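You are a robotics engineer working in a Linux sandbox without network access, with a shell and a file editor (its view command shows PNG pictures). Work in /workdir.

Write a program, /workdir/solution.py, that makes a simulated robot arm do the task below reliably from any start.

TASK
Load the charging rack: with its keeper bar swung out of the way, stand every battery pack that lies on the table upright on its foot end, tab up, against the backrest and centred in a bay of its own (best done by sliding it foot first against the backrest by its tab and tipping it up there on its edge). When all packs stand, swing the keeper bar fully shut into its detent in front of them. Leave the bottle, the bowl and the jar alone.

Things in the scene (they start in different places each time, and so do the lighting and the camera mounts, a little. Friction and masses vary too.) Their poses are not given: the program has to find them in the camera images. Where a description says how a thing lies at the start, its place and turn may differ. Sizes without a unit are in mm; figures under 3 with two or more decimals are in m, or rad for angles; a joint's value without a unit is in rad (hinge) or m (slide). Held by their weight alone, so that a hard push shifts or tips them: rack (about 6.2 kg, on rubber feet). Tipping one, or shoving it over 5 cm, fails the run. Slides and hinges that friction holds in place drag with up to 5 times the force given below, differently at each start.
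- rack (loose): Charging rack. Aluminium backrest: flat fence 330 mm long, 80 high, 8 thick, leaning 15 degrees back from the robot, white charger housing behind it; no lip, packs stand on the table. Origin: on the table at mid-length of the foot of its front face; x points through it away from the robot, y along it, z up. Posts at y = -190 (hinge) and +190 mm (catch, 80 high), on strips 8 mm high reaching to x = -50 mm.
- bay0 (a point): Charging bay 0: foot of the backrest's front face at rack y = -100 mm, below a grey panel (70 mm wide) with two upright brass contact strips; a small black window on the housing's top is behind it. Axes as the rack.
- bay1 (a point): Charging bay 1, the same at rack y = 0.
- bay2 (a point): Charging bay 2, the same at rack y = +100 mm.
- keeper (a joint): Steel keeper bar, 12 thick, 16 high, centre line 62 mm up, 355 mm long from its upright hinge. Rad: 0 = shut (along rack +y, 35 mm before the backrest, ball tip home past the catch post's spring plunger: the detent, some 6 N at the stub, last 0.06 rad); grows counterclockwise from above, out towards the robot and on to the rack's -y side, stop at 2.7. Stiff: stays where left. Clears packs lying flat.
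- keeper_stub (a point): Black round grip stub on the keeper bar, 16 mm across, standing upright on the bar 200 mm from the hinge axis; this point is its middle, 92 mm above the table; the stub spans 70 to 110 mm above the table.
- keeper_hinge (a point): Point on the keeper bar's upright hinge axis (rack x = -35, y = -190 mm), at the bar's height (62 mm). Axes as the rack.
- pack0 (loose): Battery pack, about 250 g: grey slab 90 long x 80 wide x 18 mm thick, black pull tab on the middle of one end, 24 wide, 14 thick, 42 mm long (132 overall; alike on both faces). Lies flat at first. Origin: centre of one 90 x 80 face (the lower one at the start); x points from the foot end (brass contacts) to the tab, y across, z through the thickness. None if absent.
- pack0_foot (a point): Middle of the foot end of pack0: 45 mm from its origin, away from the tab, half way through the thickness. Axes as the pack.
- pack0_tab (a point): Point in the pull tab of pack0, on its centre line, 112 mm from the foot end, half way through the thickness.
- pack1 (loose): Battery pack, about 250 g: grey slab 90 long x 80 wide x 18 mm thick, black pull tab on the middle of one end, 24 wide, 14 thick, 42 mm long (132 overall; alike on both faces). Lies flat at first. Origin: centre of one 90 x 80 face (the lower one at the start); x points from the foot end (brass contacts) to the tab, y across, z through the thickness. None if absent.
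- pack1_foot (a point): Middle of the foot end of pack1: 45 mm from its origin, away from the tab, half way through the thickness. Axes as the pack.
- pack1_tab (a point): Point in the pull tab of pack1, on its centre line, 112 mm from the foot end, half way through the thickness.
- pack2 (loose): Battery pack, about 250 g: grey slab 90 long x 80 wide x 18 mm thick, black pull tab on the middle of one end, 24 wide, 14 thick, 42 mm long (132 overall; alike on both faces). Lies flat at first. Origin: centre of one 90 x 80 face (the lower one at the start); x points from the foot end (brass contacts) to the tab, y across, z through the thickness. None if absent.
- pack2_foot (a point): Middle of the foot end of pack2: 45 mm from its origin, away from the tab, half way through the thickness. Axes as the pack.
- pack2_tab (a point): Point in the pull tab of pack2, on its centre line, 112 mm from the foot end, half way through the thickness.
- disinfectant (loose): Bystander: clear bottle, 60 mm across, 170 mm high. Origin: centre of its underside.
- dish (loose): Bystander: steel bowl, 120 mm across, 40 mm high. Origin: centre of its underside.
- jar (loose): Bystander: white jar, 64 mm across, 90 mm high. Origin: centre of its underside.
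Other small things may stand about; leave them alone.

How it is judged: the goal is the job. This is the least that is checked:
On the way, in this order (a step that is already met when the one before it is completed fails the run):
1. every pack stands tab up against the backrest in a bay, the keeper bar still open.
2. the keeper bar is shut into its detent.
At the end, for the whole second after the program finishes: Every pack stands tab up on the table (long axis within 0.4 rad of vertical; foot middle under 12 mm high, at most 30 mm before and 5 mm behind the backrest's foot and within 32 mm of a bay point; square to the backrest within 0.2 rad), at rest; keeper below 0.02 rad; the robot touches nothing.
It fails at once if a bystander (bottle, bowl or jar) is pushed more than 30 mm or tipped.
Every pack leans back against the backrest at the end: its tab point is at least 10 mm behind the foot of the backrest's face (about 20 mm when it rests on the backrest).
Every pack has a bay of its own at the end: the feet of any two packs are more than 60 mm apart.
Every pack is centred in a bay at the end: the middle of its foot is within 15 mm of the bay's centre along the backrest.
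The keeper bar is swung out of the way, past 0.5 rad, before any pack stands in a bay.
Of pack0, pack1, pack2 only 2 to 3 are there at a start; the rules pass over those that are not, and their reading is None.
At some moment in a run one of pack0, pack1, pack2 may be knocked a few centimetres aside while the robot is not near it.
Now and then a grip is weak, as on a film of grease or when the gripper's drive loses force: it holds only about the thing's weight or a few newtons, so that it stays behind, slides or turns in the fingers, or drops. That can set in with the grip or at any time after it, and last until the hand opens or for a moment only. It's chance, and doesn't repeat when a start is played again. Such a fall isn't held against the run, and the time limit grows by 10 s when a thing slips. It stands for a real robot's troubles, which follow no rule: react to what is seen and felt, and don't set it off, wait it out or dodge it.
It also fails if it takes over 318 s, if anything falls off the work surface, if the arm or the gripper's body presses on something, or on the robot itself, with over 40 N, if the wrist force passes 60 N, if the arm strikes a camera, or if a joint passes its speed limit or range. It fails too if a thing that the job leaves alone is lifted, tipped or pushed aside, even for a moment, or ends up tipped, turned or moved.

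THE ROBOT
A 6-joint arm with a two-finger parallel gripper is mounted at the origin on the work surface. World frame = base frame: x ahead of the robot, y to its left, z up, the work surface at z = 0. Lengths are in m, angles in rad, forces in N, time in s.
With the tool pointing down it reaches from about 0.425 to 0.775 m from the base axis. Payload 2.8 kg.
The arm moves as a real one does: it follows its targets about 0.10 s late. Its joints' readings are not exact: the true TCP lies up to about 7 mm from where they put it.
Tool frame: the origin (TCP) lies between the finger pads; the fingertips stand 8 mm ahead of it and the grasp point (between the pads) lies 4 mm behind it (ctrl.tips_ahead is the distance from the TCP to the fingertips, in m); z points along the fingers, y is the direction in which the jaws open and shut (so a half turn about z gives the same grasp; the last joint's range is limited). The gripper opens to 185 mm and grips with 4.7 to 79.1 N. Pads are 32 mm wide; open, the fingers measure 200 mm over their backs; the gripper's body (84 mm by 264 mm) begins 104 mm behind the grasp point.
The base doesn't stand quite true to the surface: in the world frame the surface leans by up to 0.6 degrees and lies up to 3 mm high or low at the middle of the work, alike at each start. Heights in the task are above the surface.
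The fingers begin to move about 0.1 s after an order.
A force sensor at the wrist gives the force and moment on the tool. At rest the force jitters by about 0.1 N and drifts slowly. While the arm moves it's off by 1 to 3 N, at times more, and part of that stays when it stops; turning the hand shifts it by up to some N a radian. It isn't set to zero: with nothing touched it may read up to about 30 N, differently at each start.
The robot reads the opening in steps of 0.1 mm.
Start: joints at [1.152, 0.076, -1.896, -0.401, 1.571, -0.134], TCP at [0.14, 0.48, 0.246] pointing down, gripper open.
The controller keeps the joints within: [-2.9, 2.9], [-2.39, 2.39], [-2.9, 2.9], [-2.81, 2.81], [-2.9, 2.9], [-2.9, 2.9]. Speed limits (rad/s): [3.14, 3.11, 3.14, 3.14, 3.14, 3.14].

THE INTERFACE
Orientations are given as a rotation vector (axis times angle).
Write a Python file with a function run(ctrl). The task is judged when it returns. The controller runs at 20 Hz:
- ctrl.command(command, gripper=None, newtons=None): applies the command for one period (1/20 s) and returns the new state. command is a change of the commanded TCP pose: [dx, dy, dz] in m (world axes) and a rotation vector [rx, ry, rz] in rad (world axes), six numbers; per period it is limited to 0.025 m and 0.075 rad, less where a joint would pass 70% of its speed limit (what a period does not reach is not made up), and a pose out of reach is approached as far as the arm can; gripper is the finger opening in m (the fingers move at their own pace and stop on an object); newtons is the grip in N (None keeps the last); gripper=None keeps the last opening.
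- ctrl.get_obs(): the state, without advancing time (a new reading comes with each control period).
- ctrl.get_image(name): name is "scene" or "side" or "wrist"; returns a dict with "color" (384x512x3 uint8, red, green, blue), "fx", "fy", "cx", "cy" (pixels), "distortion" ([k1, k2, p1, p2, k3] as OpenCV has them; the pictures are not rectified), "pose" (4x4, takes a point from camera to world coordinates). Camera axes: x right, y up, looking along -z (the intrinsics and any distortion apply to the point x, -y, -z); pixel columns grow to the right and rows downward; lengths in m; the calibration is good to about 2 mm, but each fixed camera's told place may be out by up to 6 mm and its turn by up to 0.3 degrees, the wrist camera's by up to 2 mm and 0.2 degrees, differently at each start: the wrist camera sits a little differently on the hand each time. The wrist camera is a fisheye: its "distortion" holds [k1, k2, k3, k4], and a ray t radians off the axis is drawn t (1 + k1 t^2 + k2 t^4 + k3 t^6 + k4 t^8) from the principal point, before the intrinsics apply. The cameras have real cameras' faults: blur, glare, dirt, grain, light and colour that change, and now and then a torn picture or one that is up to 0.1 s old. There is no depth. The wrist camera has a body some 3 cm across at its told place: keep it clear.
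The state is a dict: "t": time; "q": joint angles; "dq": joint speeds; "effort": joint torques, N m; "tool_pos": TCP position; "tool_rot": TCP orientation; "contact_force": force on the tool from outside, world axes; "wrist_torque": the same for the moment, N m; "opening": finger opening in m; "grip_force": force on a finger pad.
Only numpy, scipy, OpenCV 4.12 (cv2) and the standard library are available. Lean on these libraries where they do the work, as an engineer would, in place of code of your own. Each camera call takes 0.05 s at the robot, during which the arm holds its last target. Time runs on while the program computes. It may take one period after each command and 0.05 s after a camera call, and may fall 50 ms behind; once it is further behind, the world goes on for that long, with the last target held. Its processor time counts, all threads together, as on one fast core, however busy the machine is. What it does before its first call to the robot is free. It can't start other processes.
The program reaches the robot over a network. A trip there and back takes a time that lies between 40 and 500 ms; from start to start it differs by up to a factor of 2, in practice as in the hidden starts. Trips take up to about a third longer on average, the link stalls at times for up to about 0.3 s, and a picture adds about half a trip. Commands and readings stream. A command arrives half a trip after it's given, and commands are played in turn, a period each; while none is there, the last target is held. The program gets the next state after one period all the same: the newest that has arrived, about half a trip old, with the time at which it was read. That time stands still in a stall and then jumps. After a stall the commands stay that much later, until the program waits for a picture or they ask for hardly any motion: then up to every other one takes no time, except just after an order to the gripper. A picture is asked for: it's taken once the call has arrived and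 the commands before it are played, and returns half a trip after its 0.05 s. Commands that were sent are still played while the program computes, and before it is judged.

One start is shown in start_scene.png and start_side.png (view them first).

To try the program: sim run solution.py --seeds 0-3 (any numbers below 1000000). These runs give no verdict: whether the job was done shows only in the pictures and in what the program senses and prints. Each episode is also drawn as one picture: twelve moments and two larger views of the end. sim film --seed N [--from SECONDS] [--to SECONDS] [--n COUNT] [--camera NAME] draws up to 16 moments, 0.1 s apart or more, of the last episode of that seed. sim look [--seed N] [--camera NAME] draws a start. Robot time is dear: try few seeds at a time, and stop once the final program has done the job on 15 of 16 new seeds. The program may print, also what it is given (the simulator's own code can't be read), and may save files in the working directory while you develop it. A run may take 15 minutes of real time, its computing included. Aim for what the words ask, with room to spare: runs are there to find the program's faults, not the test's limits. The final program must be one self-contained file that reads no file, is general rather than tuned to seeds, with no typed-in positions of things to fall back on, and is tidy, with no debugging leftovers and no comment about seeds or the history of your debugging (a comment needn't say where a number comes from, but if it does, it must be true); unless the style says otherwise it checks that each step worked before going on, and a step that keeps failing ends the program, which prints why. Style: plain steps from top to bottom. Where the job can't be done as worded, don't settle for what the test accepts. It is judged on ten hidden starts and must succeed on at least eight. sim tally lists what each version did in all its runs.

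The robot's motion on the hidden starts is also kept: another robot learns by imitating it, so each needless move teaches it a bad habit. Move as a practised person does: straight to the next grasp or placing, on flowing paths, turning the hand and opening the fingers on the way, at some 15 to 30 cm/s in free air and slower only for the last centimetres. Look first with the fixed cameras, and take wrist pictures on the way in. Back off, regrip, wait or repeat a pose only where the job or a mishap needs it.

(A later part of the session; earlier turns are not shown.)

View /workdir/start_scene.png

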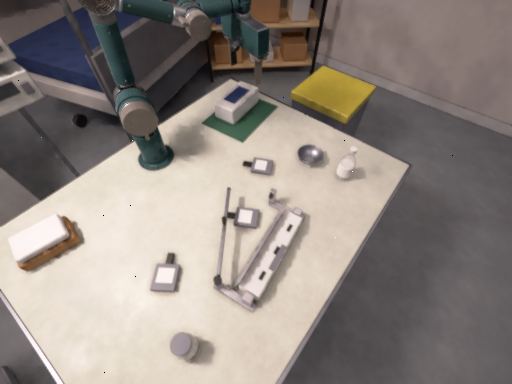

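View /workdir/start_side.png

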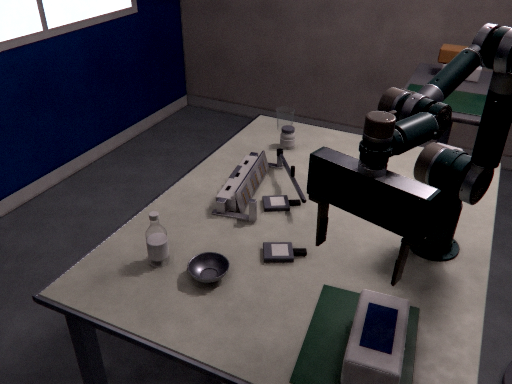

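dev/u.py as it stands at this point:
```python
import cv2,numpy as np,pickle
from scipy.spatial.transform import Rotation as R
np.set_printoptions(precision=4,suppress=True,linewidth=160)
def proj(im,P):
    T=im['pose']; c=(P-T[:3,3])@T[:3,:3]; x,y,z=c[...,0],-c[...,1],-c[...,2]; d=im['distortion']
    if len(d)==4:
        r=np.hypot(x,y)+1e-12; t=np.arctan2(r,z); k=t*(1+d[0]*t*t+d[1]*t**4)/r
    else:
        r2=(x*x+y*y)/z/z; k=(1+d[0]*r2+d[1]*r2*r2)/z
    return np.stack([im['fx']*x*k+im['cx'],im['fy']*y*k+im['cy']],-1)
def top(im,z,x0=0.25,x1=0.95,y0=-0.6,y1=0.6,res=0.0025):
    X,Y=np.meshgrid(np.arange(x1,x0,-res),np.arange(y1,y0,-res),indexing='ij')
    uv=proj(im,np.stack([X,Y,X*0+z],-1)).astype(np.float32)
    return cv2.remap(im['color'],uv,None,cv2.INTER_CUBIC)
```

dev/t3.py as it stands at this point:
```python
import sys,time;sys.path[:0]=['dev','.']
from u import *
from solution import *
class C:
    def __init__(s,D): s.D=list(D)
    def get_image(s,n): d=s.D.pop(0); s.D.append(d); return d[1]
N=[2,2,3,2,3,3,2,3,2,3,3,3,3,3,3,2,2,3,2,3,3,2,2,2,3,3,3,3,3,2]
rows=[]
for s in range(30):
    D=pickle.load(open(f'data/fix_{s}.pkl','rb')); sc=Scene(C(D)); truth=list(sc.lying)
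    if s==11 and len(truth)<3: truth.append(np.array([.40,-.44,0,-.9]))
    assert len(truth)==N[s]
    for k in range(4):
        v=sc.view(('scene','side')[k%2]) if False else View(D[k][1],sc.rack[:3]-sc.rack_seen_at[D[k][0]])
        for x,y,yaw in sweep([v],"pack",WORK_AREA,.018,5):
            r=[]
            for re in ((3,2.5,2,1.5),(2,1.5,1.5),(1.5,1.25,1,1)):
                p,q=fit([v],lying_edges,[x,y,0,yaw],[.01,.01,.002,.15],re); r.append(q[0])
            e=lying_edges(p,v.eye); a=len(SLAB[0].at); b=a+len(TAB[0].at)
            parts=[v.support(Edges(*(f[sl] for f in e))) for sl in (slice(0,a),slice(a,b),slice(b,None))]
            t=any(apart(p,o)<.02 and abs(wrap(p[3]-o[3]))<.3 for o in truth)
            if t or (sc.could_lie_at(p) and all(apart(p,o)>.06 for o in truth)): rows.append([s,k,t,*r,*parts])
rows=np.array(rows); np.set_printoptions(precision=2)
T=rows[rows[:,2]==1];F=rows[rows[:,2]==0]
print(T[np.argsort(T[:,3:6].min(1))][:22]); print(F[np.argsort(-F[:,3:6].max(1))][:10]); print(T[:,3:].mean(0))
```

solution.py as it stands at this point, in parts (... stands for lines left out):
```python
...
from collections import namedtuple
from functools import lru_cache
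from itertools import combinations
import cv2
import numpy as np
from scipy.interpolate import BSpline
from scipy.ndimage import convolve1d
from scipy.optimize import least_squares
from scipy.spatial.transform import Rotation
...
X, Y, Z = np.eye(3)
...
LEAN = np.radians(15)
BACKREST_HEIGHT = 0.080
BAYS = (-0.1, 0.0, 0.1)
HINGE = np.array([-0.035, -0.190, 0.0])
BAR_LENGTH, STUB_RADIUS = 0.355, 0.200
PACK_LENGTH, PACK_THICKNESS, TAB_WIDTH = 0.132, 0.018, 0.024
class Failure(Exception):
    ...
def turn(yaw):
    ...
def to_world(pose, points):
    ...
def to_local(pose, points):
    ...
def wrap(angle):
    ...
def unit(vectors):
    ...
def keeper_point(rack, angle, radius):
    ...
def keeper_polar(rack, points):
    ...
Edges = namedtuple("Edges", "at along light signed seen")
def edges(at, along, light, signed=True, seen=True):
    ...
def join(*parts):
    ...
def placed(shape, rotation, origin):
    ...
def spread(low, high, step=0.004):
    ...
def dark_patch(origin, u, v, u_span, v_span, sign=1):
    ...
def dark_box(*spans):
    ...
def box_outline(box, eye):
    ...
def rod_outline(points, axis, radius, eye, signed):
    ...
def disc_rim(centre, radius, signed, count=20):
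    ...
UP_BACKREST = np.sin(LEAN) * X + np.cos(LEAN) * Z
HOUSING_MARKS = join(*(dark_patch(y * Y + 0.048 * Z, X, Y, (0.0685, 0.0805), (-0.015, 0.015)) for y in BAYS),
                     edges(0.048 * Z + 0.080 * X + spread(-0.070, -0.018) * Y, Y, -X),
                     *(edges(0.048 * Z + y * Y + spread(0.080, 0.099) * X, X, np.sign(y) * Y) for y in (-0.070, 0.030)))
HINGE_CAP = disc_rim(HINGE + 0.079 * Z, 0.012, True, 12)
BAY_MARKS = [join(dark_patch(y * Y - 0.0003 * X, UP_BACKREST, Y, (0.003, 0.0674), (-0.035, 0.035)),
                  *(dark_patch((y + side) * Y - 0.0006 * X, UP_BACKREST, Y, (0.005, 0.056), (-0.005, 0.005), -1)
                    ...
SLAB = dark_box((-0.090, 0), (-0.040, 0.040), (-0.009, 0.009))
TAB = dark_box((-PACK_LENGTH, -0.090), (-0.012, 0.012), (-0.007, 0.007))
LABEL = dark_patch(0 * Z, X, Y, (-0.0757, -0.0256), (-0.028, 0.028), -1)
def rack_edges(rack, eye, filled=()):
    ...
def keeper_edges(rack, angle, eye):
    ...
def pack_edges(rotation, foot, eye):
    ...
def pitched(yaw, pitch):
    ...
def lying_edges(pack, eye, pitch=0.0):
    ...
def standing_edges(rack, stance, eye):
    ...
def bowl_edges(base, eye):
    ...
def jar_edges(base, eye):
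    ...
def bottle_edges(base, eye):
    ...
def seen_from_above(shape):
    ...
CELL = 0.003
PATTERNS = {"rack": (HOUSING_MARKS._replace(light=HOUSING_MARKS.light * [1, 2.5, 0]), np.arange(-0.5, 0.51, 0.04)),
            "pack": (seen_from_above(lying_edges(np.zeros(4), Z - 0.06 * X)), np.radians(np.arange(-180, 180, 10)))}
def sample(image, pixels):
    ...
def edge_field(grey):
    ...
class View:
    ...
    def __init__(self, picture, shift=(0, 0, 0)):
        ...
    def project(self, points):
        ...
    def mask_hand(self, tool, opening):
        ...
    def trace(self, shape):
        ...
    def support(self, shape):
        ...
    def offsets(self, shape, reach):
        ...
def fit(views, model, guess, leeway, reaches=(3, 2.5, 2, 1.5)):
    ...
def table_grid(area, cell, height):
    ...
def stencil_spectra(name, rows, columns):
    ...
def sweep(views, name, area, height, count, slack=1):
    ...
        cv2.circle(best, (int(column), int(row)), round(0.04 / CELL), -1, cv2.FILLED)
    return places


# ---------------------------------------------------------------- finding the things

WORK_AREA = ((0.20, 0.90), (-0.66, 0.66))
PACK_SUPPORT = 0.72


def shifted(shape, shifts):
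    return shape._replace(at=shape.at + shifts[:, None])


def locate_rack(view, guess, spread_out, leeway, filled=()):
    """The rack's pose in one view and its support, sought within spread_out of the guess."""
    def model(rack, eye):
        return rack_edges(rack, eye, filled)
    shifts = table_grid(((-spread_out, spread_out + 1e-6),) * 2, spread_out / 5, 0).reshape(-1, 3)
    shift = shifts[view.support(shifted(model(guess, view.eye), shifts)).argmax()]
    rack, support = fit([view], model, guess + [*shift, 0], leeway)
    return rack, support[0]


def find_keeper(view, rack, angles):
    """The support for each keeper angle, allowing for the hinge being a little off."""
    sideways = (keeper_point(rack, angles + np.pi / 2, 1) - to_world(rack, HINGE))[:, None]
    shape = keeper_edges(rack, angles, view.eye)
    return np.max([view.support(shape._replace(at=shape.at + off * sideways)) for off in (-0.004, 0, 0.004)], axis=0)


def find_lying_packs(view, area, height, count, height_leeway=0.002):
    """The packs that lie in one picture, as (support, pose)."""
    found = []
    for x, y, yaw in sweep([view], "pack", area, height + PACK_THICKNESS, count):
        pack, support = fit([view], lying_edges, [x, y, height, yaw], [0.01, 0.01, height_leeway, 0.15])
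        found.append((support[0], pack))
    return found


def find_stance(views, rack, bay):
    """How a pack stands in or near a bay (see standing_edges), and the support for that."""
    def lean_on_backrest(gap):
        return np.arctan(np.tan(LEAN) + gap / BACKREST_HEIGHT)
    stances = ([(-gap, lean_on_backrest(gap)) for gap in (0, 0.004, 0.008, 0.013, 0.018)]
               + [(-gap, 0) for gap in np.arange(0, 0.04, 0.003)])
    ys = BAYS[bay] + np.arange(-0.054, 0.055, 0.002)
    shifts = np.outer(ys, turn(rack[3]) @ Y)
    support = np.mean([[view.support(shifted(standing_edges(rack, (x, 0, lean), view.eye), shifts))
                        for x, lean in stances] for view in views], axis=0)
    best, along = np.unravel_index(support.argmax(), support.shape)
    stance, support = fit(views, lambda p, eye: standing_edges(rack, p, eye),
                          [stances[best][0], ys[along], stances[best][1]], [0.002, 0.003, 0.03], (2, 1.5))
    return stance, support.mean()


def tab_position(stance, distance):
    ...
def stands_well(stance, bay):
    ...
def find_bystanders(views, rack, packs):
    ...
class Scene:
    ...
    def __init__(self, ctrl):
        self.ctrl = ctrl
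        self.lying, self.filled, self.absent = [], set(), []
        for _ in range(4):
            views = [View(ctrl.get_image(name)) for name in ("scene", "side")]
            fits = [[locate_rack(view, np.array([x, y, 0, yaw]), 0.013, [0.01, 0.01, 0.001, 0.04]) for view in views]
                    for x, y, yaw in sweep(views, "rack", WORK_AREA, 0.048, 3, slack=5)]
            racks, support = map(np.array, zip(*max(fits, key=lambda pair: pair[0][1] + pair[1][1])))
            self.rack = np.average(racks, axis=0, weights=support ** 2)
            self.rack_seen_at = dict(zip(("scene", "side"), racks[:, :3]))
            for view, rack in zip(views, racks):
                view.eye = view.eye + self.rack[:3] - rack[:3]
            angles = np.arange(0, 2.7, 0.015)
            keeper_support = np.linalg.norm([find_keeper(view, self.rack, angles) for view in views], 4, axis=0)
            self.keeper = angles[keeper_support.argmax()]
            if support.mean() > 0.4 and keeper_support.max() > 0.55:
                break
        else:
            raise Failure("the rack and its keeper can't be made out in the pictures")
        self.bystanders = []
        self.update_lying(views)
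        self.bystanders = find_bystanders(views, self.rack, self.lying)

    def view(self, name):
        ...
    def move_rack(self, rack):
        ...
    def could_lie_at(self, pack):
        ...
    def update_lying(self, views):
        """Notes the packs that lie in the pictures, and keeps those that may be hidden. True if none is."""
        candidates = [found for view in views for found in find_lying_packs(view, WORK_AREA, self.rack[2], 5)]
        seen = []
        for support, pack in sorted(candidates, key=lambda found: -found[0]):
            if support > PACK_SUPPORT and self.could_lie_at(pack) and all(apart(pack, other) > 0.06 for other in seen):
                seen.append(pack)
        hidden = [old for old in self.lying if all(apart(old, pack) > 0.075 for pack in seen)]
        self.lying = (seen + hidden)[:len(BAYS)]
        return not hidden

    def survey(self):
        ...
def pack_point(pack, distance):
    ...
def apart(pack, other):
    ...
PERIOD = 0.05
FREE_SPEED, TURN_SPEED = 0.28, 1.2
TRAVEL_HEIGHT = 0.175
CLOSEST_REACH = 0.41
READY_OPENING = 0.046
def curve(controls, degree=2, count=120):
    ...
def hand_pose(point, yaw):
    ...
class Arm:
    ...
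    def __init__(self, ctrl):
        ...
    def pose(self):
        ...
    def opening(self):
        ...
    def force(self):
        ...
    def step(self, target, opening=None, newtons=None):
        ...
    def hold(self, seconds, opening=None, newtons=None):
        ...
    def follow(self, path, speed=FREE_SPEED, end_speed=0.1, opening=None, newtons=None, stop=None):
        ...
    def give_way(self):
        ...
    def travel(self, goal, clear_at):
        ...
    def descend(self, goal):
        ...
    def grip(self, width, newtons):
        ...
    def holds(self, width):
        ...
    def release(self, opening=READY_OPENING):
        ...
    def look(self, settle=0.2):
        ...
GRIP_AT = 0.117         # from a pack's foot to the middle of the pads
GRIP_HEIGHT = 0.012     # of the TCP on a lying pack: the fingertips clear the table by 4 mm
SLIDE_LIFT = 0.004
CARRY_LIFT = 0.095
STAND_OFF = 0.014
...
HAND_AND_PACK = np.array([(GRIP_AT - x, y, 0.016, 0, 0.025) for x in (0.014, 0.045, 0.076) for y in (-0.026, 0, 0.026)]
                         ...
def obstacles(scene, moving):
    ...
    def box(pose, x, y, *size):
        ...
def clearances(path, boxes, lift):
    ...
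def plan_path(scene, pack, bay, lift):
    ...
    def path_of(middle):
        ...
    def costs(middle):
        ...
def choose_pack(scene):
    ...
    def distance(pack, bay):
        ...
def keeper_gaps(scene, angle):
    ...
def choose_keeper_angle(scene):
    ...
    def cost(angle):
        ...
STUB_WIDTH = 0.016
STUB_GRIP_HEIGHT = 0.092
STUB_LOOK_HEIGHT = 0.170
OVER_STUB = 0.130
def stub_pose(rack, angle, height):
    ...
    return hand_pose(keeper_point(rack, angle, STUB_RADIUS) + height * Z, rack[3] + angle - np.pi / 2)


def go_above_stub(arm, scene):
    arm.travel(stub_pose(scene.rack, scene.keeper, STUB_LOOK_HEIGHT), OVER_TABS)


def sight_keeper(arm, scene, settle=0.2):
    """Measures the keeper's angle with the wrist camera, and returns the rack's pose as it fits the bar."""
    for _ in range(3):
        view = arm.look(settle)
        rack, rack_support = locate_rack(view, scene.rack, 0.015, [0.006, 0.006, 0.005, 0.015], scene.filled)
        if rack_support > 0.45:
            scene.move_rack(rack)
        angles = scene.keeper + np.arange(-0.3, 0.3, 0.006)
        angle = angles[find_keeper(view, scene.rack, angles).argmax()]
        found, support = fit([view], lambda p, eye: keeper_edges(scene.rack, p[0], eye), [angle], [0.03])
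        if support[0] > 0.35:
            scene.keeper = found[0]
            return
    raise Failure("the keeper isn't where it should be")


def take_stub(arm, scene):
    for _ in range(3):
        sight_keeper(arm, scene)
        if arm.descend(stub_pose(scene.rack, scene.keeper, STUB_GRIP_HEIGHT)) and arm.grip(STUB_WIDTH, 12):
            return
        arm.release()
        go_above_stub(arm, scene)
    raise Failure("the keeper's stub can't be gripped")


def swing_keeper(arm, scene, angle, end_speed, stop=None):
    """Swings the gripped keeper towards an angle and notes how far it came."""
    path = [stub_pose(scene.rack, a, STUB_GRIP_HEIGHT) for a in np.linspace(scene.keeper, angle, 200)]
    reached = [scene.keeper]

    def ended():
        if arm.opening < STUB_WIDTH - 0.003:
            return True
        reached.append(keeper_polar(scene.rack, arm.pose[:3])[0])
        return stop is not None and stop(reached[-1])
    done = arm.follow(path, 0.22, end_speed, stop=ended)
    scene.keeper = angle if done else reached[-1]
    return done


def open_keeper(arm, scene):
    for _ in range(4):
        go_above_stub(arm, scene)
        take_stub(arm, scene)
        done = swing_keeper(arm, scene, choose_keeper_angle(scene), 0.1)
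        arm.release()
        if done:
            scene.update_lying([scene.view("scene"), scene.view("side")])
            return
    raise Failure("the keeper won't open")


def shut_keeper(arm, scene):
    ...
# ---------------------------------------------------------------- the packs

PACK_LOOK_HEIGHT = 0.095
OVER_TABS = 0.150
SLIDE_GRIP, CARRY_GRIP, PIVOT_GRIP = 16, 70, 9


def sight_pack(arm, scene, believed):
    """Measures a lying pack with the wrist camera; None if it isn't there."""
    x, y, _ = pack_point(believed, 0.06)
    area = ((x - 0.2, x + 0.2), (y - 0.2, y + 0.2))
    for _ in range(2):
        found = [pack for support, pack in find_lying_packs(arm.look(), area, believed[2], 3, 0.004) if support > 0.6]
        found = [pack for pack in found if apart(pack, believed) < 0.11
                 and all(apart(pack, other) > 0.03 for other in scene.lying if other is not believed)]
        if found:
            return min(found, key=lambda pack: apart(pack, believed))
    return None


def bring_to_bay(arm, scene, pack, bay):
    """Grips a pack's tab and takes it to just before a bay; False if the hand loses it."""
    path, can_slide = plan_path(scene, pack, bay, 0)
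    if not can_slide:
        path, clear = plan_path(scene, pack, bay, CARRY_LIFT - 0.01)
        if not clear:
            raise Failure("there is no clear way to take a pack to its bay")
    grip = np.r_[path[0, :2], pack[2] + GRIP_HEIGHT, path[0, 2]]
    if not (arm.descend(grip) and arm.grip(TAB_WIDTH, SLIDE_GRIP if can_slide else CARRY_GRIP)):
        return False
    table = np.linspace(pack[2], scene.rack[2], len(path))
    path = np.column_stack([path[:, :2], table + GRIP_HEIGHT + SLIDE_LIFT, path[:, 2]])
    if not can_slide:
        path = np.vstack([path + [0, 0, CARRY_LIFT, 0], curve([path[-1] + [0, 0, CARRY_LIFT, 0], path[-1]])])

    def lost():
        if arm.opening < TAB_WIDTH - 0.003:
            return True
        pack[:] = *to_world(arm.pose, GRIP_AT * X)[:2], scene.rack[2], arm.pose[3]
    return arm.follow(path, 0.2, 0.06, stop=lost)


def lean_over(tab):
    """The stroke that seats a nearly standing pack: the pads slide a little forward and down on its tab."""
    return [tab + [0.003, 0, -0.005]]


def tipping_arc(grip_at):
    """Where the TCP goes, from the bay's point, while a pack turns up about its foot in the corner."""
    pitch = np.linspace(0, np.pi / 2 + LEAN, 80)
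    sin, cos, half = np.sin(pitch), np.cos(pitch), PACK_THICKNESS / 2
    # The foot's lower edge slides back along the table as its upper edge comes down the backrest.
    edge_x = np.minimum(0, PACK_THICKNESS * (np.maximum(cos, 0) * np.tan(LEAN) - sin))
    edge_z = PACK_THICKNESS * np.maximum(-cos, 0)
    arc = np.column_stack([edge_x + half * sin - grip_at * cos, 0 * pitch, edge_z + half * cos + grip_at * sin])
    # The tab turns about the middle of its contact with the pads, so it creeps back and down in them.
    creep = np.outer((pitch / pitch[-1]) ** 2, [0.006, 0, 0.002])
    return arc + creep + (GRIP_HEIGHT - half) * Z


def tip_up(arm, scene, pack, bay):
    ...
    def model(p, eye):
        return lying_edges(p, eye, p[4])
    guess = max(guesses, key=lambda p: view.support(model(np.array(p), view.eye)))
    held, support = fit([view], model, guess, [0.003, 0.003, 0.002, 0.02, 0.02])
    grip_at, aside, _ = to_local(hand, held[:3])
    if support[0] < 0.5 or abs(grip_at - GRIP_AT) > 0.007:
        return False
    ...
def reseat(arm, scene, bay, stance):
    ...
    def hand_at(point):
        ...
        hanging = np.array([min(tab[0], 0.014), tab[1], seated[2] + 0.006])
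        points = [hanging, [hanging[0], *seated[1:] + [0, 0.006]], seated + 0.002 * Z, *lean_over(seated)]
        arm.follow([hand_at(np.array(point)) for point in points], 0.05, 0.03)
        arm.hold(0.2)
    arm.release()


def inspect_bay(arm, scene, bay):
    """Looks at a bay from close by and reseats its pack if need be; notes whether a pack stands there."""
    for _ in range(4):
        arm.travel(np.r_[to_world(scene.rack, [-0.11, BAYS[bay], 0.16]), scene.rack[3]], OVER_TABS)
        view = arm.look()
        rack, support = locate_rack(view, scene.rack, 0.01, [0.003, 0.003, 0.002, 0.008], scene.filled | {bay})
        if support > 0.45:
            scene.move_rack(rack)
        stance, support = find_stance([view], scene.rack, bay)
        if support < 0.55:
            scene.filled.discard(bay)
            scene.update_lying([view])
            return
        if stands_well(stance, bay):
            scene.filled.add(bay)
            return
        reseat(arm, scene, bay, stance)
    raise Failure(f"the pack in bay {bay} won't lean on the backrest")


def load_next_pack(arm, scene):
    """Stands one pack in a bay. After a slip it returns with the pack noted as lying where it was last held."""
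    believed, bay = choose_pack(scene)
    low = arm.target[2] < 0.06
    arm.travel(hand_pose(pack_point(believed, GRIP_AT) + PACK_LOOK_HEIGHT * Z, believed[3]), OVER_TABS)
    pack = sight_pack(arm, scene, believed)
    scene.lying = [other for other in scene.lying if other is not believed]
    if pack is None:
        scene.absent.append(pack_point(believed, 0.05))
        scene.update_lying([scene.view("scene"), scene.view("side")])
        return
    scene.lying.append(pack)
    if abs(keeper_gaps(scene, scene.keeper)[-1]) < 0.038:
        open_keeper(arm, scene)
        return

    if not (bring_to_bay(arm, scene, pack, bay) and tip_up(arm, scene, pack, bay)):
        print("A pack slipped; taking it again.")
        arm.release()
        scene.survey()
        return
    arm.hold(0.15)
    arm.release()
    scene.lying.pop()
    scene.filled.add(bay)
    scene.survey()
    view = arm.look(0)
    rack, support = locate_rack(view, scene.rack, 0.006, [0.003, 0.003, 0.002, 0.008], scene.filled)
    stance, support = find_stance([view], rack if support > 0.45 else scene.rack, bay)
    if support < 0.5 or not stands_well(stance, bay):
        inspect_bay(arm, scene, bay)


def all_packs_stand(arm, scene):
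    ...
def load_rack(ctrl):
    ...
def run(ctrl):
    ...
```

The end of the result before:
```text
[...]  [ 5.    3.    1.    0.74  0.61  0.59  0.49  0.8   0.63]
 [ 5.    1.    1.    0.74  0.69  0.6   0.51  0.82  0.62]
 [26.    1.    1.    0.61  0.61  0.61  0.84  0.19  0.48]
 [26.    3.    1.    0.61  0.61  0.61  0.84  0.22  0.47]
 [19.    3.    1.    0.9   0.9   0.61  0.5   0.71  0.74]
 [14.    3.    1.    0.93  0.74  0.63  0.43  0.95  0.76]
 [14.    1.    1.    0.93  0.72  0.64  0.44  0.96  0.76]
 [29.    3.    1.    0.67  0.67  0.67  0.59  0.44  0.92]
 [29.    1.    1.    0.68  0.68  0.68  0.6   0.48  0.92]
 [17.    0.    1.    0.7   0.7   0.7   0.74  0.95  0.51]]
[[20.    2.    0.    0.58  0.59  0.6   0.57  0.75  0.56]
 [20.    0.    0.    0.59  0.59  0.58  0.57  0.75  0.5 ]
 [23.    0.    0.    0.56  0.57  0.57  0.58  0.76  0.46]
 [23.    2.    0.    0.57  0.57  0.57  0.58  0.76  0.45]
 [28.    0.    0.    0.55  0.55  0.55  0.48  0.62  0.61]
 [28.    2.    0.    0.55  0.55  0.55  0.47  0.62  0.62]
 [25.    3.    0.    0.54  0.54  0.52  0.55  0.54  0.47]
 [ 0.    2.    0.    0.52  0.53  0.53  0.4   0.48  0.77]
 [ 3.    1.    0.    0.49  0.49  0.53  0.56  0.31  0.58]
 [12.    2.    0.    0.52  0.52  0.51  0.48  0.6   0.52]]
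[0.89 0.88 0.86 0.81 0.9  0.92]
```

```bash
cd /workdir; python3 - <<'E'
s=open('solution.py').read()
i=s.index("def locate_rack("); j=s.index("def find_keeper(")
s=s[:i]+'''def locate(view, model, guess, within, leeway):
    """A thing's pose in one view and its support, sought within a distance of the guess."""
    shifts = table_grid(((-within, within + 1e-6),) * 2, within / 5, 0).reshape(-1, 3)
    shift = shifts[view.support(shifted(model(guess, view.eye), shifts)).argmax()]
    pose, support = fit([view], model, guess + [*shift, 0], leeway)
    return pose, support[0]


def locate_rack(view, guess, within, leeway, filled=()):
    return locate(view, lambda rack, eye: rack_edges(rack, eye, filled), guess, within, leeway)


'''+s[j:]
i=s.index('    """The packs that lie in one picture'); j=s.index("def find_stance(")
s=s[:i]+'''    """The likeliest packs lying in one picture, as (pose, support)."""
    return [locate(view, lying_edges, np.array([x, y, height, yaw]), 0.01, [0.01, 0.01, height_leeway, 0.15])
            for x, y, yaw in sweep([view], "pack", area, height + PACK_THICKNESS, count)]


'''+s[j:]
s=s.replace("for support, pack in sorted(candidates, key=lambda found: -found[0])","for pack, support in sorted(candidates, key=lambda found: -found[1])").replace("[pack for support, pack in find_lying","[pack for pack, support in find_lying").replace("PACK_SUPPORT = 0.72","PACK_SUPPORT = 0.67")
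s=s.replace("    low = arm.target[2] < 0.06\n","")
open('solution.py','w').write(s)
s=open('dev/t3.py').read()
s=s.replace("p,q=fit([v],lying_edges,[x,y,0,yaw],[.01,.01,.002,.15],re); r.append(q[0])","p,q=locate(v,lying_edges,np.array([x,y,0,yaw]),.01,[.01,.01,.002,.15]); r+=[q]*3; break")
open('dev/t3.py','w').write(s)
E
OMP_NUM_THREADS=1 python3 dev/t3.py
cat > dev/hook.py <<'E'

# ======== development wrapper
import pickle, zlib, traceback
np.set_printoptions(precision=4, suppress=True, linewidth=200, legacy='1.25')
_LOG={'img':[],'st':[],'ev':[]}
class _C:
    def __init__(s,c): s.c=c; s.t=0
    def command(s,*a,**k):
        o=s.c.command(*a,**k); s.t=o['t']; _LOG['st'].append((a[0],k,o)); return o
    def get_obs(s): return s.c.get_obs()
    def get_image(s,n):
        im=s.c.get_image(n); o=s.c.get_obs(); s.t=o['t']; _LOG['img'].append((n,im,o)); return im
def _trace(name,show=lambda a,r:r,cond=lambda a:True):
    f=globals()[name]
    def g(*a,**k):
        t=_c.t; r=f(*a,**k)
        if cond(a):
            _LOG['ev'].append((name,t,_c.t)); print('%5.1f-%5.1f i%d %s'%(t,_c.t,len(_LOG['img'])-1,name),show(a,r))
        return r
    globals()[name]=g
_trace('locate_rack',lambda a,r:(r[0],'d',np.round((r[0]-a[1])*1000,1),round(r[1],2)),lambda a:len(a[0].distortion)==4)
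_trace('sight_keeper',lambda a,r:round(a[1].keeper,4))
_trace('swing_keeper',lambda a,r:(r,round(a[2],3),a[0].opening))
_trace('sight_pack',lambda a,r:(r,None if r is None else np.round((r-a[2])*1000,1)))
_trace('bring_to_bay',lambda a,r:(r,a[3],a[0].opening)); _trace('tip_up'); _trace('tipping_arc',lambda a,r:round(a[0],4)); _trace('reseat'); _trace('inspect_bay')
_trace('find_stance',lambda a,r:(a[2],len(a[0]),r[0],'tab',tab_position(r[0],.112),round(r[1],2)))
_trace('find_lying_packs',lambda a,r:[round(q,2) for p,q in r],lambda a:len(a[0].distortion)==4)
_run=run
def run(ctrl):
    global _c
    _c=_C(ctrl)
    try: _run(_c)
    except Exception: print(traceback.format_exc())
    h='%08x'%zlib.crc32(_LOG['img'][0][1]['color'].tobytes()); print('ID',h)
    pickle.dump(_LOG,open('/workdir/data/r_%s.pkl'%h,'wb'))
E
cat > dev/go.sh <<'E'
cd /workdir; cat solution.py dev/hook.py > dev/traced.py; sim run dev/traced.py --seeds $1 > dev/last.log
grep -E "^seed [0-9]+:|^ +ID " dev/last.log | awk '/^seed/{s=$2;gsub(":","",s)} /ID/{system("mv data/r_"$2".pkl data/run_"s".pkl")}'; cat dev/last.log
E
bash dev/go.sh 1
```

```text
seed 1: ran (58.19 s, 4.37 s of it while the program computed)
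  peaks (forces smoothed over 0.04 s; joint_speed as a share of its limit): {'wrist_N': 18.46, 'joint_speed': 0.49}
  printed:
      5.4-  5.4 i2 locate_rack (array([ 0.6655, -0.0262, -0.0059,  0.1284]), 'd', array([-3.2,  3.8, -5.9, -6.6]), 0.49)
      5.0-  5.4 i2 sight_keeper 0.3439
      7.0-  9.1 i2 swing_keeper (True, 2.02, 0.015743999999999998)
     12.3- 12.3 i5 find_lying_packs [0.89, 0.35, 0.17]
     11.9- 12.3 i5 sight_pack (array([ 0.5424, -0.1237, -0.0065, -0.223 ]), array([-3.3,  0.3,  0.5,  1. ]))
     12.3- 15.2 i5 bring_to_bay (True, 1, 0.023936)
     15.7- 15.7 i6 locate_rack (array([ 0.6631, -0.0274, -0.0048,  0.1285]), 'd', array([-2.4, -1.2,  1.2,  0.1]), 0.4)
     15.7- 15.7 i6 tipping_arc 0.1175
     15.2- 18.2 i6 tip_up True
     19.0- 19.0 i8 locate_rack (array([ 0.663 , -0.0273, -0.0052,  0.1302]), 'd', array([-0. ,  0.1, -0.5,  1.7]), 0.98)
     19.0- 19.0 i8 find_stance (1, 1, array([ 0.    , -0.054 ,  0.2618]), 'tab', array([ 0.0203, -0.054 ,  0.1105]), 0.0)
     20.8- 20.8 i9 locate_rack (array([ 0.6628, -0.0274, -0.005 ,  0.1311]), 'd', array([-0.2,  0. , -0.3,  2.7]), 0.48)
     20.8- 20.8 i9 find_stance (1, 1, array([-0.0013,  0.003 , -0.0077]), 'tab', array([-0.0112,  0.003 ,  0.1119]), 0.45)
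     20.8- 20.8 i9 find_lying_packs [0.32, 0.36, 0.25, 0.26, 0.27]
     19.0- 20.8 i9 inspect_bay None
     23.4- 23.4 i10 find_lying_packs [0.8, 0.24, 0.19]
     23.0- 23.4 i10 sight_pack (array([ 0.4357, -0.3765, -0.006 , -0.6788]), array([-0.5,  3.9, -0.8, -6.1]))
     23.4- 27.0 i10 bring_to_bay (True, 0, 0.023936)
     27.4- 27.4 i11 locate_rack (array([ 0.6628, -0.0271, -0.0049,  0.1358]), 'd', array([-0.1,  0.3,  0.1,  4.6]), 0.29)
     27.4- 27.4 i11 tipping_arc 0.1178
     27.0- 28.2 i11 tip_up False
    A pack slipped; taking it again.
     30.1- 30.1 i14 find_lying_packs [0.84, 0.36, 0.38]
     29.7- 30.1 i14 sight_pack (array([ 0.6631, -0.1266, -0.0075,  0.1316]), array([-12.8,  -0.1,  -2.5,   0.5]))
     30.1- 32.8 i14 bring_to_bay (True, 0, 0.023936)
     33.2- 33.2 i15 locate_rack (array([ 0.6628, -0.027 , -0.0046,  0.1358]), 'd', array([-0. ,  0.3,  0.5,  4.7]), 0.29)
     33.2- 33.2 i15 tipping_arc 0.1175
     32.8- 35.9 i15 tip_up True
     36.6- 36.6 i17 locate_rack (array([ 0.6633, -0.0267, -0.0048,  0.1295]), 'd', array([ 0.4,  0.7,  0.2, -1.6]), 0.98)
     36.6- 36.6 i17 find_stance (0, 1, array([ 0.    , -0.154 ,  0.2618]), 'tab', array([ 0.0203, -0.154 ,  0.1105]), 0.0)
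     38.5- 38.5 i18 locate_rack (array([ 0.6632, -0.027 , -0.0048,  0.13  ]), 'd', array([ 0.4,  0.4,  0.2, -1.1]), 0.27)
     38.5- 38.5 i18 find_stance (0, 1, array([-0.0027, -0.1019,  0.2854]), 'tab', array([ 0.0202, -0.1019,  0.11  ]), 0.57)
     36.6- 38.5 i18 inspect_bay None
     40.6- 40.6 i20 find_stance (0, 2, array([-0.0331, -0.149 ,  0.0229]), 'tab', array([-0.0395, -0.149 ,  0.1122]), 0.37)
     42.6- 42.6 i21 locate_rack (array([ 0.6613, -0.0174, -0.0036,  0.1266]), 'd', array([-1.5, 10. ,  1.4, -4.5]), 0.24)
     42.6- 42.6 i21 find_stance (0, 1, array([-0.0293, -0.0601,  0.0316]), 'tab', array([-0.0348, -0.0601,  0.1122]), 0.37)
     42.6- 42.6 i21 find_lying_packs [0.53, 0.49, 0.31, 0.22, 0.28]
     40.6- 42.6 i21 inspect_bay None
     44.5- 44.5 i22 find_lying_packs [0.66, 0.6, 0.24]
     45.0- 45.0 i23 find_lying_packs [0.65, 0.62, 0.25]
     44.1- 45.0 i23 sight_pack (array([ 0.6427,  0.0037, -0.0012,  0.3384]), array([ 1.3,  4.5,  4. , 36.9]))
     45.0- 48.1 i23 bring_to_bay (True, 1, 0.025216)
     48.5- 48.5 i24 locate_rack (array([ 0.663 , -0.0273, -0.0045,  0.1283]), 'd', array([ 0.2,  0.1,  0.5, -2.8]), 0.45)
     48.1- 48.5 i24 tip_up False
    A pack slipped; taking it again.
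     50.6- 50.6 i27 find_lying_packs [0.56, 0.45, 0.27]
     51.0- 51.0 i28 find_lying_packs [0.65, 0.46, 0.25]
     50.2- 51.0 i28 sight_pack (None, None)
     53.4- 53.4 i31 find_lying_packs [0.58, 0.32, 0.32]
     53.8- 53.8 i32 find_lying_packs [0.56, 0.31, 0.33]
     53.0- 53.8 i32 sight_pack (None, None)
    Stopped: fewer than two packs were found.
    ID f3f1b000
seed 1 drawn, picture: /workdir/pics/film_37_1.png
1 run
Traceback (most recent call last):
  File "/workdir/dev/t3.py", line 12, in <module>
    assert len(truth)==N[s]
           ^^^^^^^^^^^^^^^^
AssertionError
```

```bash
cd /workdir; cat > dev/show.py <<'E'
import sys;sys.path[:0]=['dev','.']
from u import *
L=pickle.load(open(f'data/run_{sys.argv[1]}.pkl','rb')); idx=[int(a) for a in sys.argv[2:]]
I=[]
for i in idx:
    im=L['img'][i][1]['color'].astype(float); im=np.clip(im*200/np.percentile(im,95),0,255).astype(np.uint8); cv2.putText(im,'%d t=%.1f'%(i,L['img'][i][2]['t']),(5,370),0,.7,(255,255,0),2); I.append(im)
while len(I)%4: I.append(I[0]*0)
cv2.imwrite('m.png',np.vstack([np.hstack(I[i:i+4]) for i in range(0,len(I),4)])[...,::-1])
E
python3 dev/show.py 1 2 5 6 7 8 9 11 14 15 17 18 19 20 21 22 24
```

View /workdir/m.png

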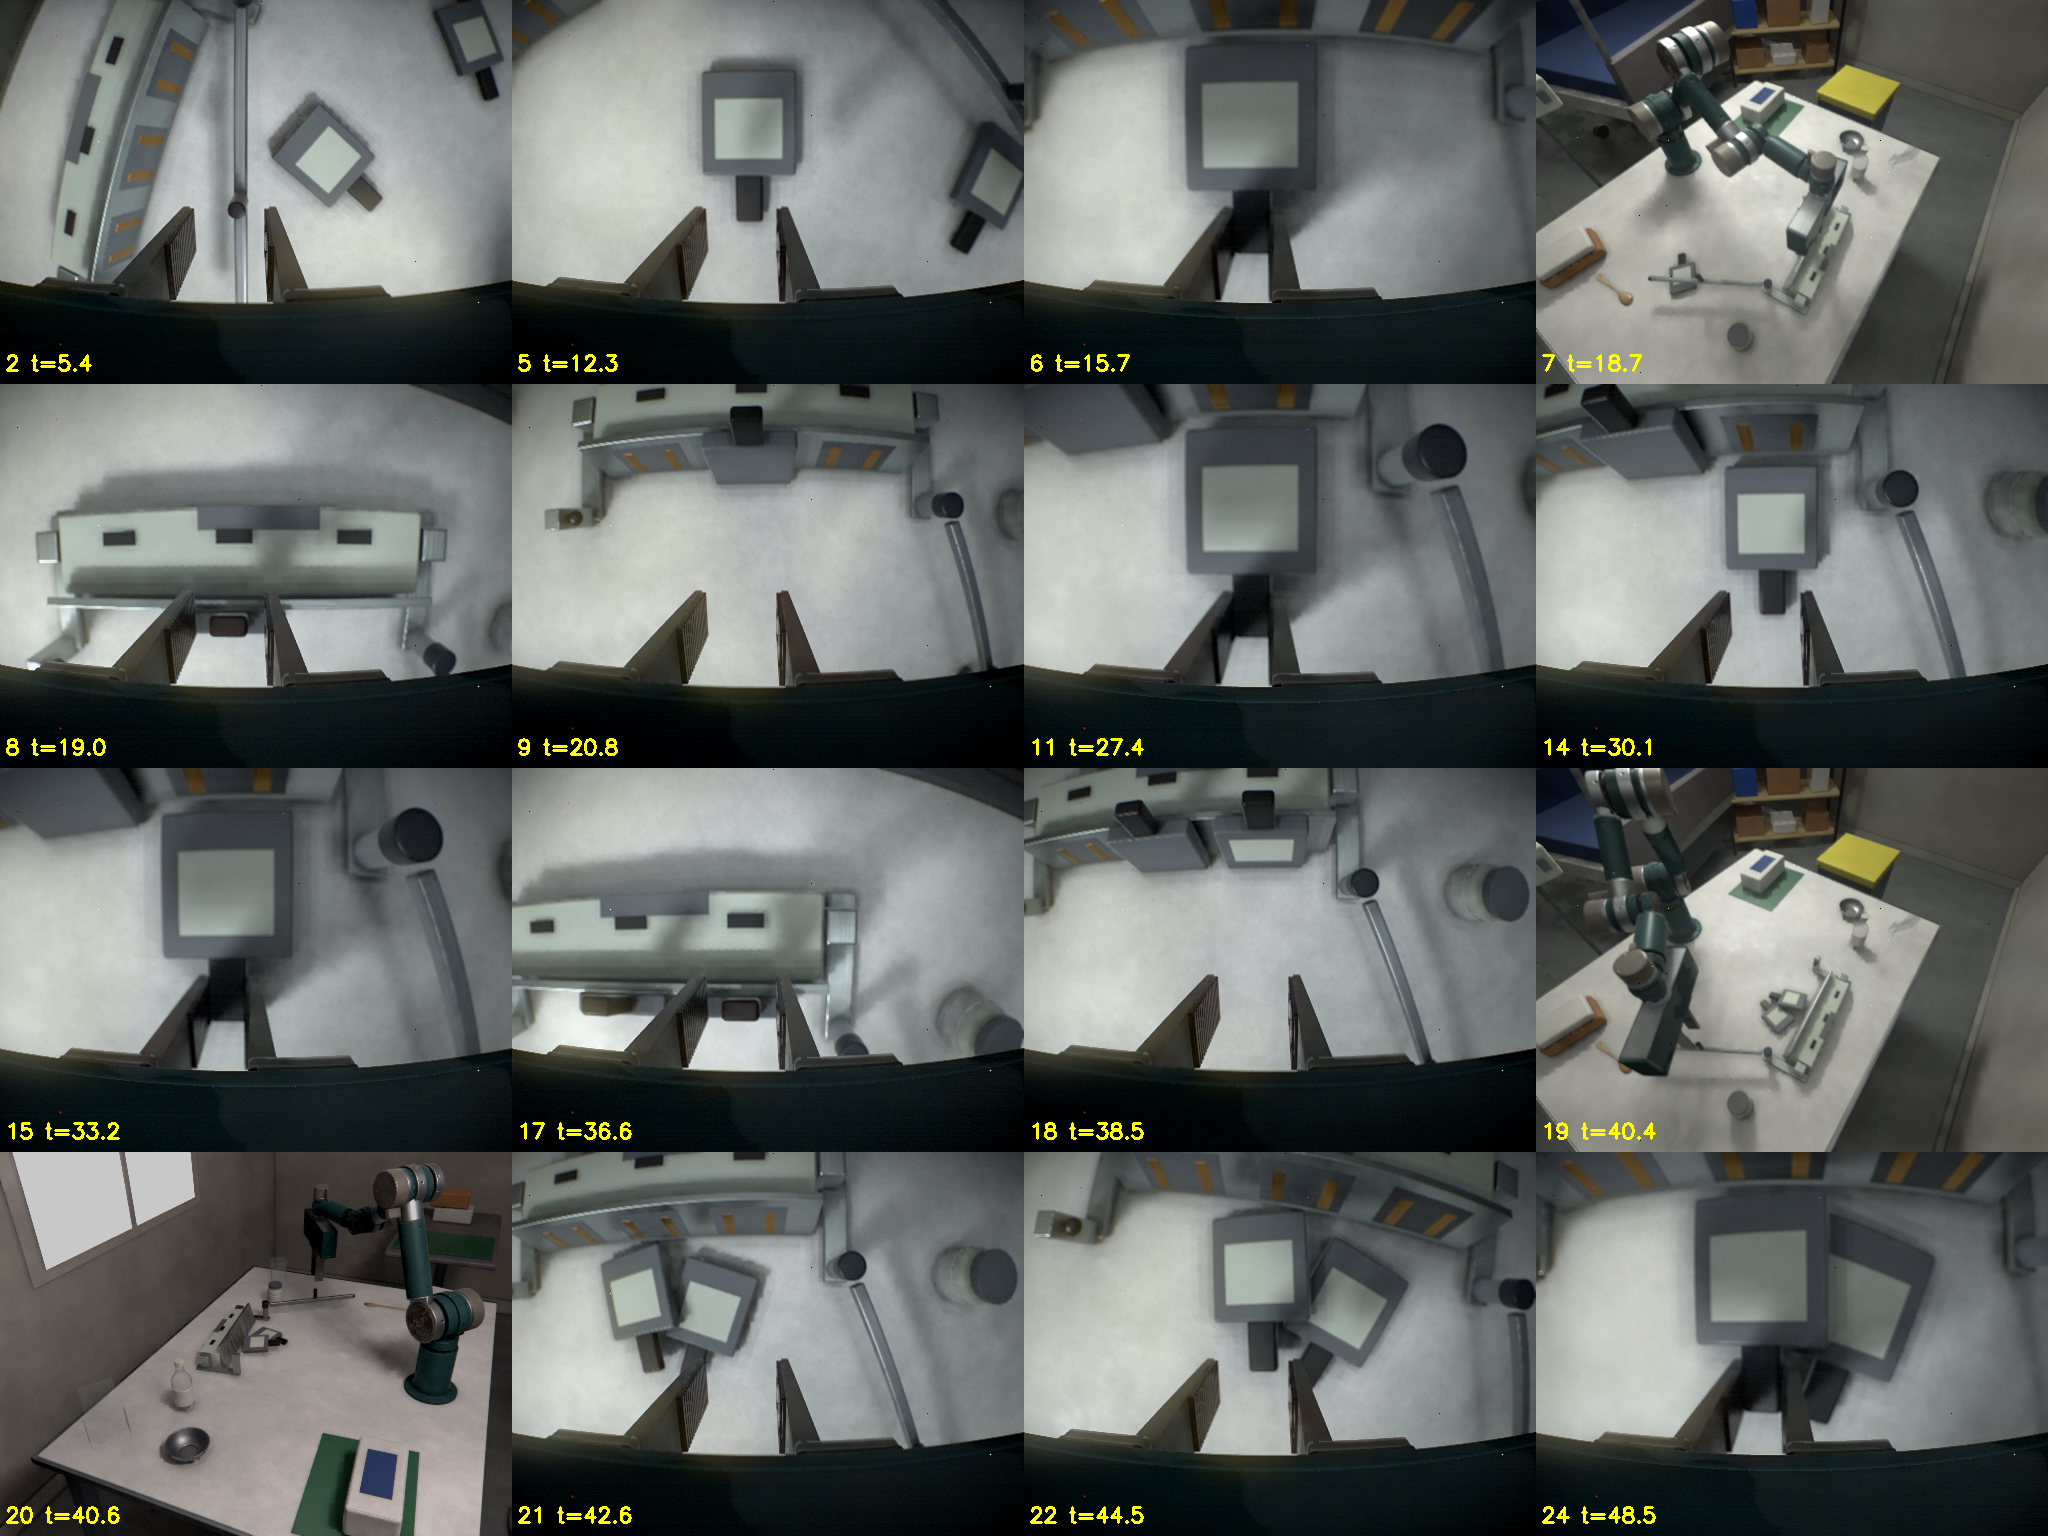

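```bash
cd /workdir; sim film --seed 1 --from 38.6 --to 40.1 --n 16 --camera side;  python3 -c "
import sys;sys.path[:0]=['dev','.']
from u import *
L=pickle.load(open('data/run_1.pkl','rb'))
for c,k,o in L['st']:
  if 16.2<o['t']<18.6 or 27.4<o['t']<28.4 : print(round(o['t'],2),o['tool_pos'],o['contact_force'].round(1),o['wrist_torque'].round(2),round(o['opening'],4),round(o['grip_force'],1))
"
```

```text
picture: /workdir/pics/part_1_1.png
16.24 [ 0.5436 -0.0433  0.0123] [ -4.7 -12.5  -8.7] [-0.08  0.24 -0.24] 0.0239 9.0
16.3 [ 0.5453 -0.0432  0.0152] [ -4.7 -12.5  -8.8] [-0.07  0.26 -0.24] 0.0239 9.0
16.35 [ 0.547  -0.0432  0.0195] [ -5.  -13.4  -8.6] [-0.07  0.27 -0.23] 0.0239 9.0
16.4 [ 0.5488 -0.0431  0.025 ] [ -4.8 -12.8  -8. ] [-0.07  0.26 -0.22] 0.0239 9.0
16.45 [ 0.5508 -0.0429  0.0312] [ -4.2 -12.6  -8.2] [-0.05  0.22 -0.2 ] 0.0239 9.0
16.5 [ 0.5528 -0.0427  0.0377] [ -4.7 -13.1  -7.9] [-0.07  0.21 -0.23] 0.0239 9.0
16.55 [ 0.555  -0.0425  0.0442] [ -4.6 -13.2  -7.9] [-0.06  0.21 -0.23] 0.0239 9.0
16.6 [ 0.5573 -0.0423  0.0505] [ -4.8 -12.8  -7.3] [-0.07  0.26 -0.23] 0.0239 9.0
16.65 [ 0.5596 -0.042   0.0562] [ -4.8 -13.2  -7.5] [-0.06  0.23 -0.24] 0.0239 9.0
16.68 [ 0.5612 -0.0418  0.0598] [ -4.5 -13.1  -7.5] [-0.06  0.22 -0.23] 0.0239 9.0
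16.75 [ 0.5649 -0.0412  0.067 ] [ -5.1 -12.8  -7.6] [-0.06  0.24 -0.22] 0.0239 9.0
16.8 [ 0.5684 -0.0408  0.0724] [ -4.9 -12.9  -7.5] [-0.06  0.21 -0.22] 0.0239 9.0
16.85 [ 0.5723 -0.0404  0.0777] [ -4.3 -12.8  -8. ] [-0.05  0.2  -0.23] 0.0239 9.0
16.9 [ 0.5765 -0.0398  0.0827] [ -5.  -13.1  -7.3] [-0.08  0.36 -0.21] 0.0239 9.0
16.95 [ 0.5809 -0.0393  0.0873] [ -8.4 -13.5  -4. ] [-0.15  1.08 -0.22] 0.0239 9.0
17.0 [ 0.5856 -0.0387  0.0917] [ -9.5 -13.3  -2.8] [-0.16  1.39 -0.21] 0.0239 9.0
17.05 [ 0.5907 -0.0381  0.0962] [ -6.9 -12.9  -5.9] [-0.02  0.77 -0.21] 0.0239 9.0
17.1 [ 0.5965 -0.0375  0.1012] [ -4.9 -12.7  -7.6] [-0.09  0.24 -0.24] 0.0239 9.0
17.15 [ 0.6025 -0.0368  0.1056] [ -4.3 -12.4  -7.4] [-0.07  0.22 -0.22] 0.0239 9.0
17.2 [ 0.6084 -0.0361  0.109 ] [ -5.  -12.7  -7.9] [-0.07  0.23 -0.22] 0.0239 9.0
17.25 [ 0.6143 -0.0353  0.1116] [ -5.2 -13.2  -7.4] [-0.06  0.31 -0.21] 0.0239 9.0
17.3 [ 0.6203 -0.0345  0.1137] [ -4.8 -13.4  -7.5] [-0.07  0.33 -0.22] 0.0239 9.0
17.35 [ 0.6264 -0.0337  0.1153] [ -5.  -13.3  -7.7] [-0.05  0.33 -0.24] 0.0239 9.0
17.4 [ 0.6326 -0.0329  0.1166] [ -5.3 -13.5  -7.4] [-0.06  0.33 -0.23] 0.0239 9.0
17.45 [ 0.6389 -0.0321  0.1176] [ -5.2 -12.8  -6.6] [-0.07  0.33 -0.22] 0.0239 9.0
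17.5 [ 0.6453 -0.0313  0.1182] [ -5.  -13.1  -7.5] [-0.08  0.35 -0.24] 0.0239 9.0
17.52 [ 0.6474 -0.031   0.1184] [ -4.9 -13.   -7.1] [-0.08  0.34 -0.22] 0.0239 9.0
17.6 [ 0.6578 -0.0296  0.1188] [ -5.2 -12.9  -6.8] [-0.06  0.33 -0.21] 0.0239 9.0
17.65 [ 0.6637 -0.0289  0.1188] [ -4.7 -13.4  -7.4] [-0.04  0.26 -0.23] 0.0239 9.0
17.71 [ 0.6691 -0.0282  0.1188] [ -4.8 -12.4  -7.1] [-0.07  0.34 -0.21] 0.0239 9.0
17.75 [ 0.6723 -0.0277  0.1186] [ -5.6 -12.7  -6.9] [-0.09  0.36 -0.22] 0.0239 9.0
17.79 [ 0.6756 -0.0273  0.1185] [ -5.1 -13.   -7.1] [-0.08  0.36 -0.22] 0.0239 9.0
17.86 [ 0.6807 -0.0266  0.1183] [ -4.4 -12.9  -7.2] [-0.08  0.33 -0.23] 0.0239 9.0
17.89 [ 0.6829 -0.0263  0.1181] [ -4.7 -12.5  -7.1] [-0.07  0.34 -0.23] 0.0239 9.0
17.95 [ 0.6862 -0.0259  0.1177] [ -5.1 -12.9  -7.2] [-0.07  0.33 -0.22] 0.0239 9.0
17.98 [ 0.6877 -0.0258  0.1173] [ -5.4 -13.   -7.1] [-0.05  0.34 -0.22] 0.0239 9.0
18.05 [ 0.6899 -0.0255  0.1163] [ -4.9 -12.9  -7.1] [-0.08  0.36 -0.23] 0.0239 9.0
18.11 [ 0.6913 -0.0253  0.1152] [ -4.8 -13.1  -6.8] [-0.08  0.36 -0.22] 0.0239 9.0
18.15 [ 0.6921 -0.0252  0.1145] [ -3.5 -13.   -1.2] [-0.03  0.1  -0.22] 0.0239 9.0
18.2 [ 0.6931 -0.0251  0.1142] [ -3.8 -12.9  -0.5] [ 0.06  0.15 -0.22] 0.0239 9.0
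18.25 [ 0.6939 -0.025   0.1141] [ -3.4 -12.7   2.6] [ 0.05 -0.01 -0.23] 0.0239 9.0
18.31 [ 0.6944 -0.025   0.1139] [ -3.3 -12.8   2.9] [ 0.07 -0.02 -0.22] 0.0239 9.0
18.35 [ 0.6946 -0.025   0.1139] [ -3.3 -12.6   3.5] [ 0.07 -0.04 -0.22] 0.0239 9.0
18.39 [ 0.6947 -0.0249  0.1138] [ -3.3 -12.7   3.3] [ 0.06 -0.05 -0.24] 0.0239 9.0
18.46 [ 0.6947 -0.0249  0.1138] [ -3.7 -12.8   3.4] [ 0.05 -0.01 -0.21] 0.0239 9.0
18.49 [ 0.6947 -0.0249  0.1138] [ -3.7 -12.7   3.3] [ 0.05 -0.   -0.23] 0.0239 9.0
18.55 [ 0.6947 -0.0249  0.1138] [ -3.7 -12.7   3.3] [ 0.05 -0.01 -0.23] 0.0239 9.0
27.48 [ 0.5459 -0.1436  0.0113] [ -4.6 -12.9  -8.9] [-0.06  0.31 -0.23] 0.0239 16.0
27.53 [ 0.546  -0.1436  0.0113] [ -4.3 -12.2  -7.8] [ 0.08  0.16 -0.2 ] 0.0239 9.0
27.58 [ 0.546  -0.1436  0.0113] [ -5.3 -13.   -7.1] [-0.09  0.27 -0.26] 0.0239 9.0
27.63 [ 0.5461 -0.1436  0.0114] [ -5.5 -13.   -7.6] [-0.03  0.36 -0.22] 0.0239 9.0
27.68 [ 0.5463 -0.1437  0.0114] [ -5.1 -13.   -7.4] [ 0.    0.33 -0.19] 0.0239 9.0
27.73 [ 0.5466 -0.1437  0.0114] [ -5.2 -12.9  -6.8] [-0.01  0.19 -0.24] 0.0239 9.0
27.77 [ 0.5473 -0.1437  0.0115] [ -5.3 -12.4  -5.6] [ 0.08  0.29 -0.22] 0.0239 9.0
27.83 [ 0.5485 -0.1436  0.0116] [ -5.6 -12.3  -5.5] [ 0.1   0.36 -0.22] 0.0239 9.0
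27.88 [ 0.5501 -0.1435  0.0116] [ -5.5 -12.3  -5.9] [ 0.14  0.34 -0.22] 0.0239 9.0
27.93 [ 0.5518 -0.1434  0.0116] [ -5.6 -11.7  -5.8] [ 0.27  0.36 -0.18] 0.0239 9.0
27.98 [ 0.5533 -0.1432  0.0118] [ -5.6 -11.8  -6.2] [ 0.27  0.34 -0.16] 0.0239 9.0
28.02 [ 0.555  -0.1431  0.0124] [ -5.1 -11.7  -5.8] [ 0.28  0.28 -0.13] 0.0239 9.0
28.08 [ 0.557  -0.1427  0.0133] [ -4.2 -12.9  -7.3] [-0.04  0.16 -0.17] 0.0239 9.0
28.13 [ 0.5583 -0.1425  0.0154] [ -4.2 -12.9  -7.6] [-0.11  0.15 -0.2 ] 0.0238 9.0
28.18 [ 0.5598 -0.1424  0.0195] [ -5.2 -13.4  -6.7] [-0.13  0.31 -0.22] 0.0128 0.5
28.23 [ 0.5617 -0.1423  0.0251] [ -4.2 -13.2  -6.4] [-0.04  0.11 -0.23] 0.0045 0.0
28.28 [ 0.5638 -0.1422  0.0315] [ -4.3 -13.5  -5.9] [-0.05  0.11 -0.21] 0.0015 0.0
28.33 [ 0.566  -0.1421  0.0381] [ -4.2 -13.2  -5.7] [-0.02  0.12 -0.23] 0.0005 0.0
```

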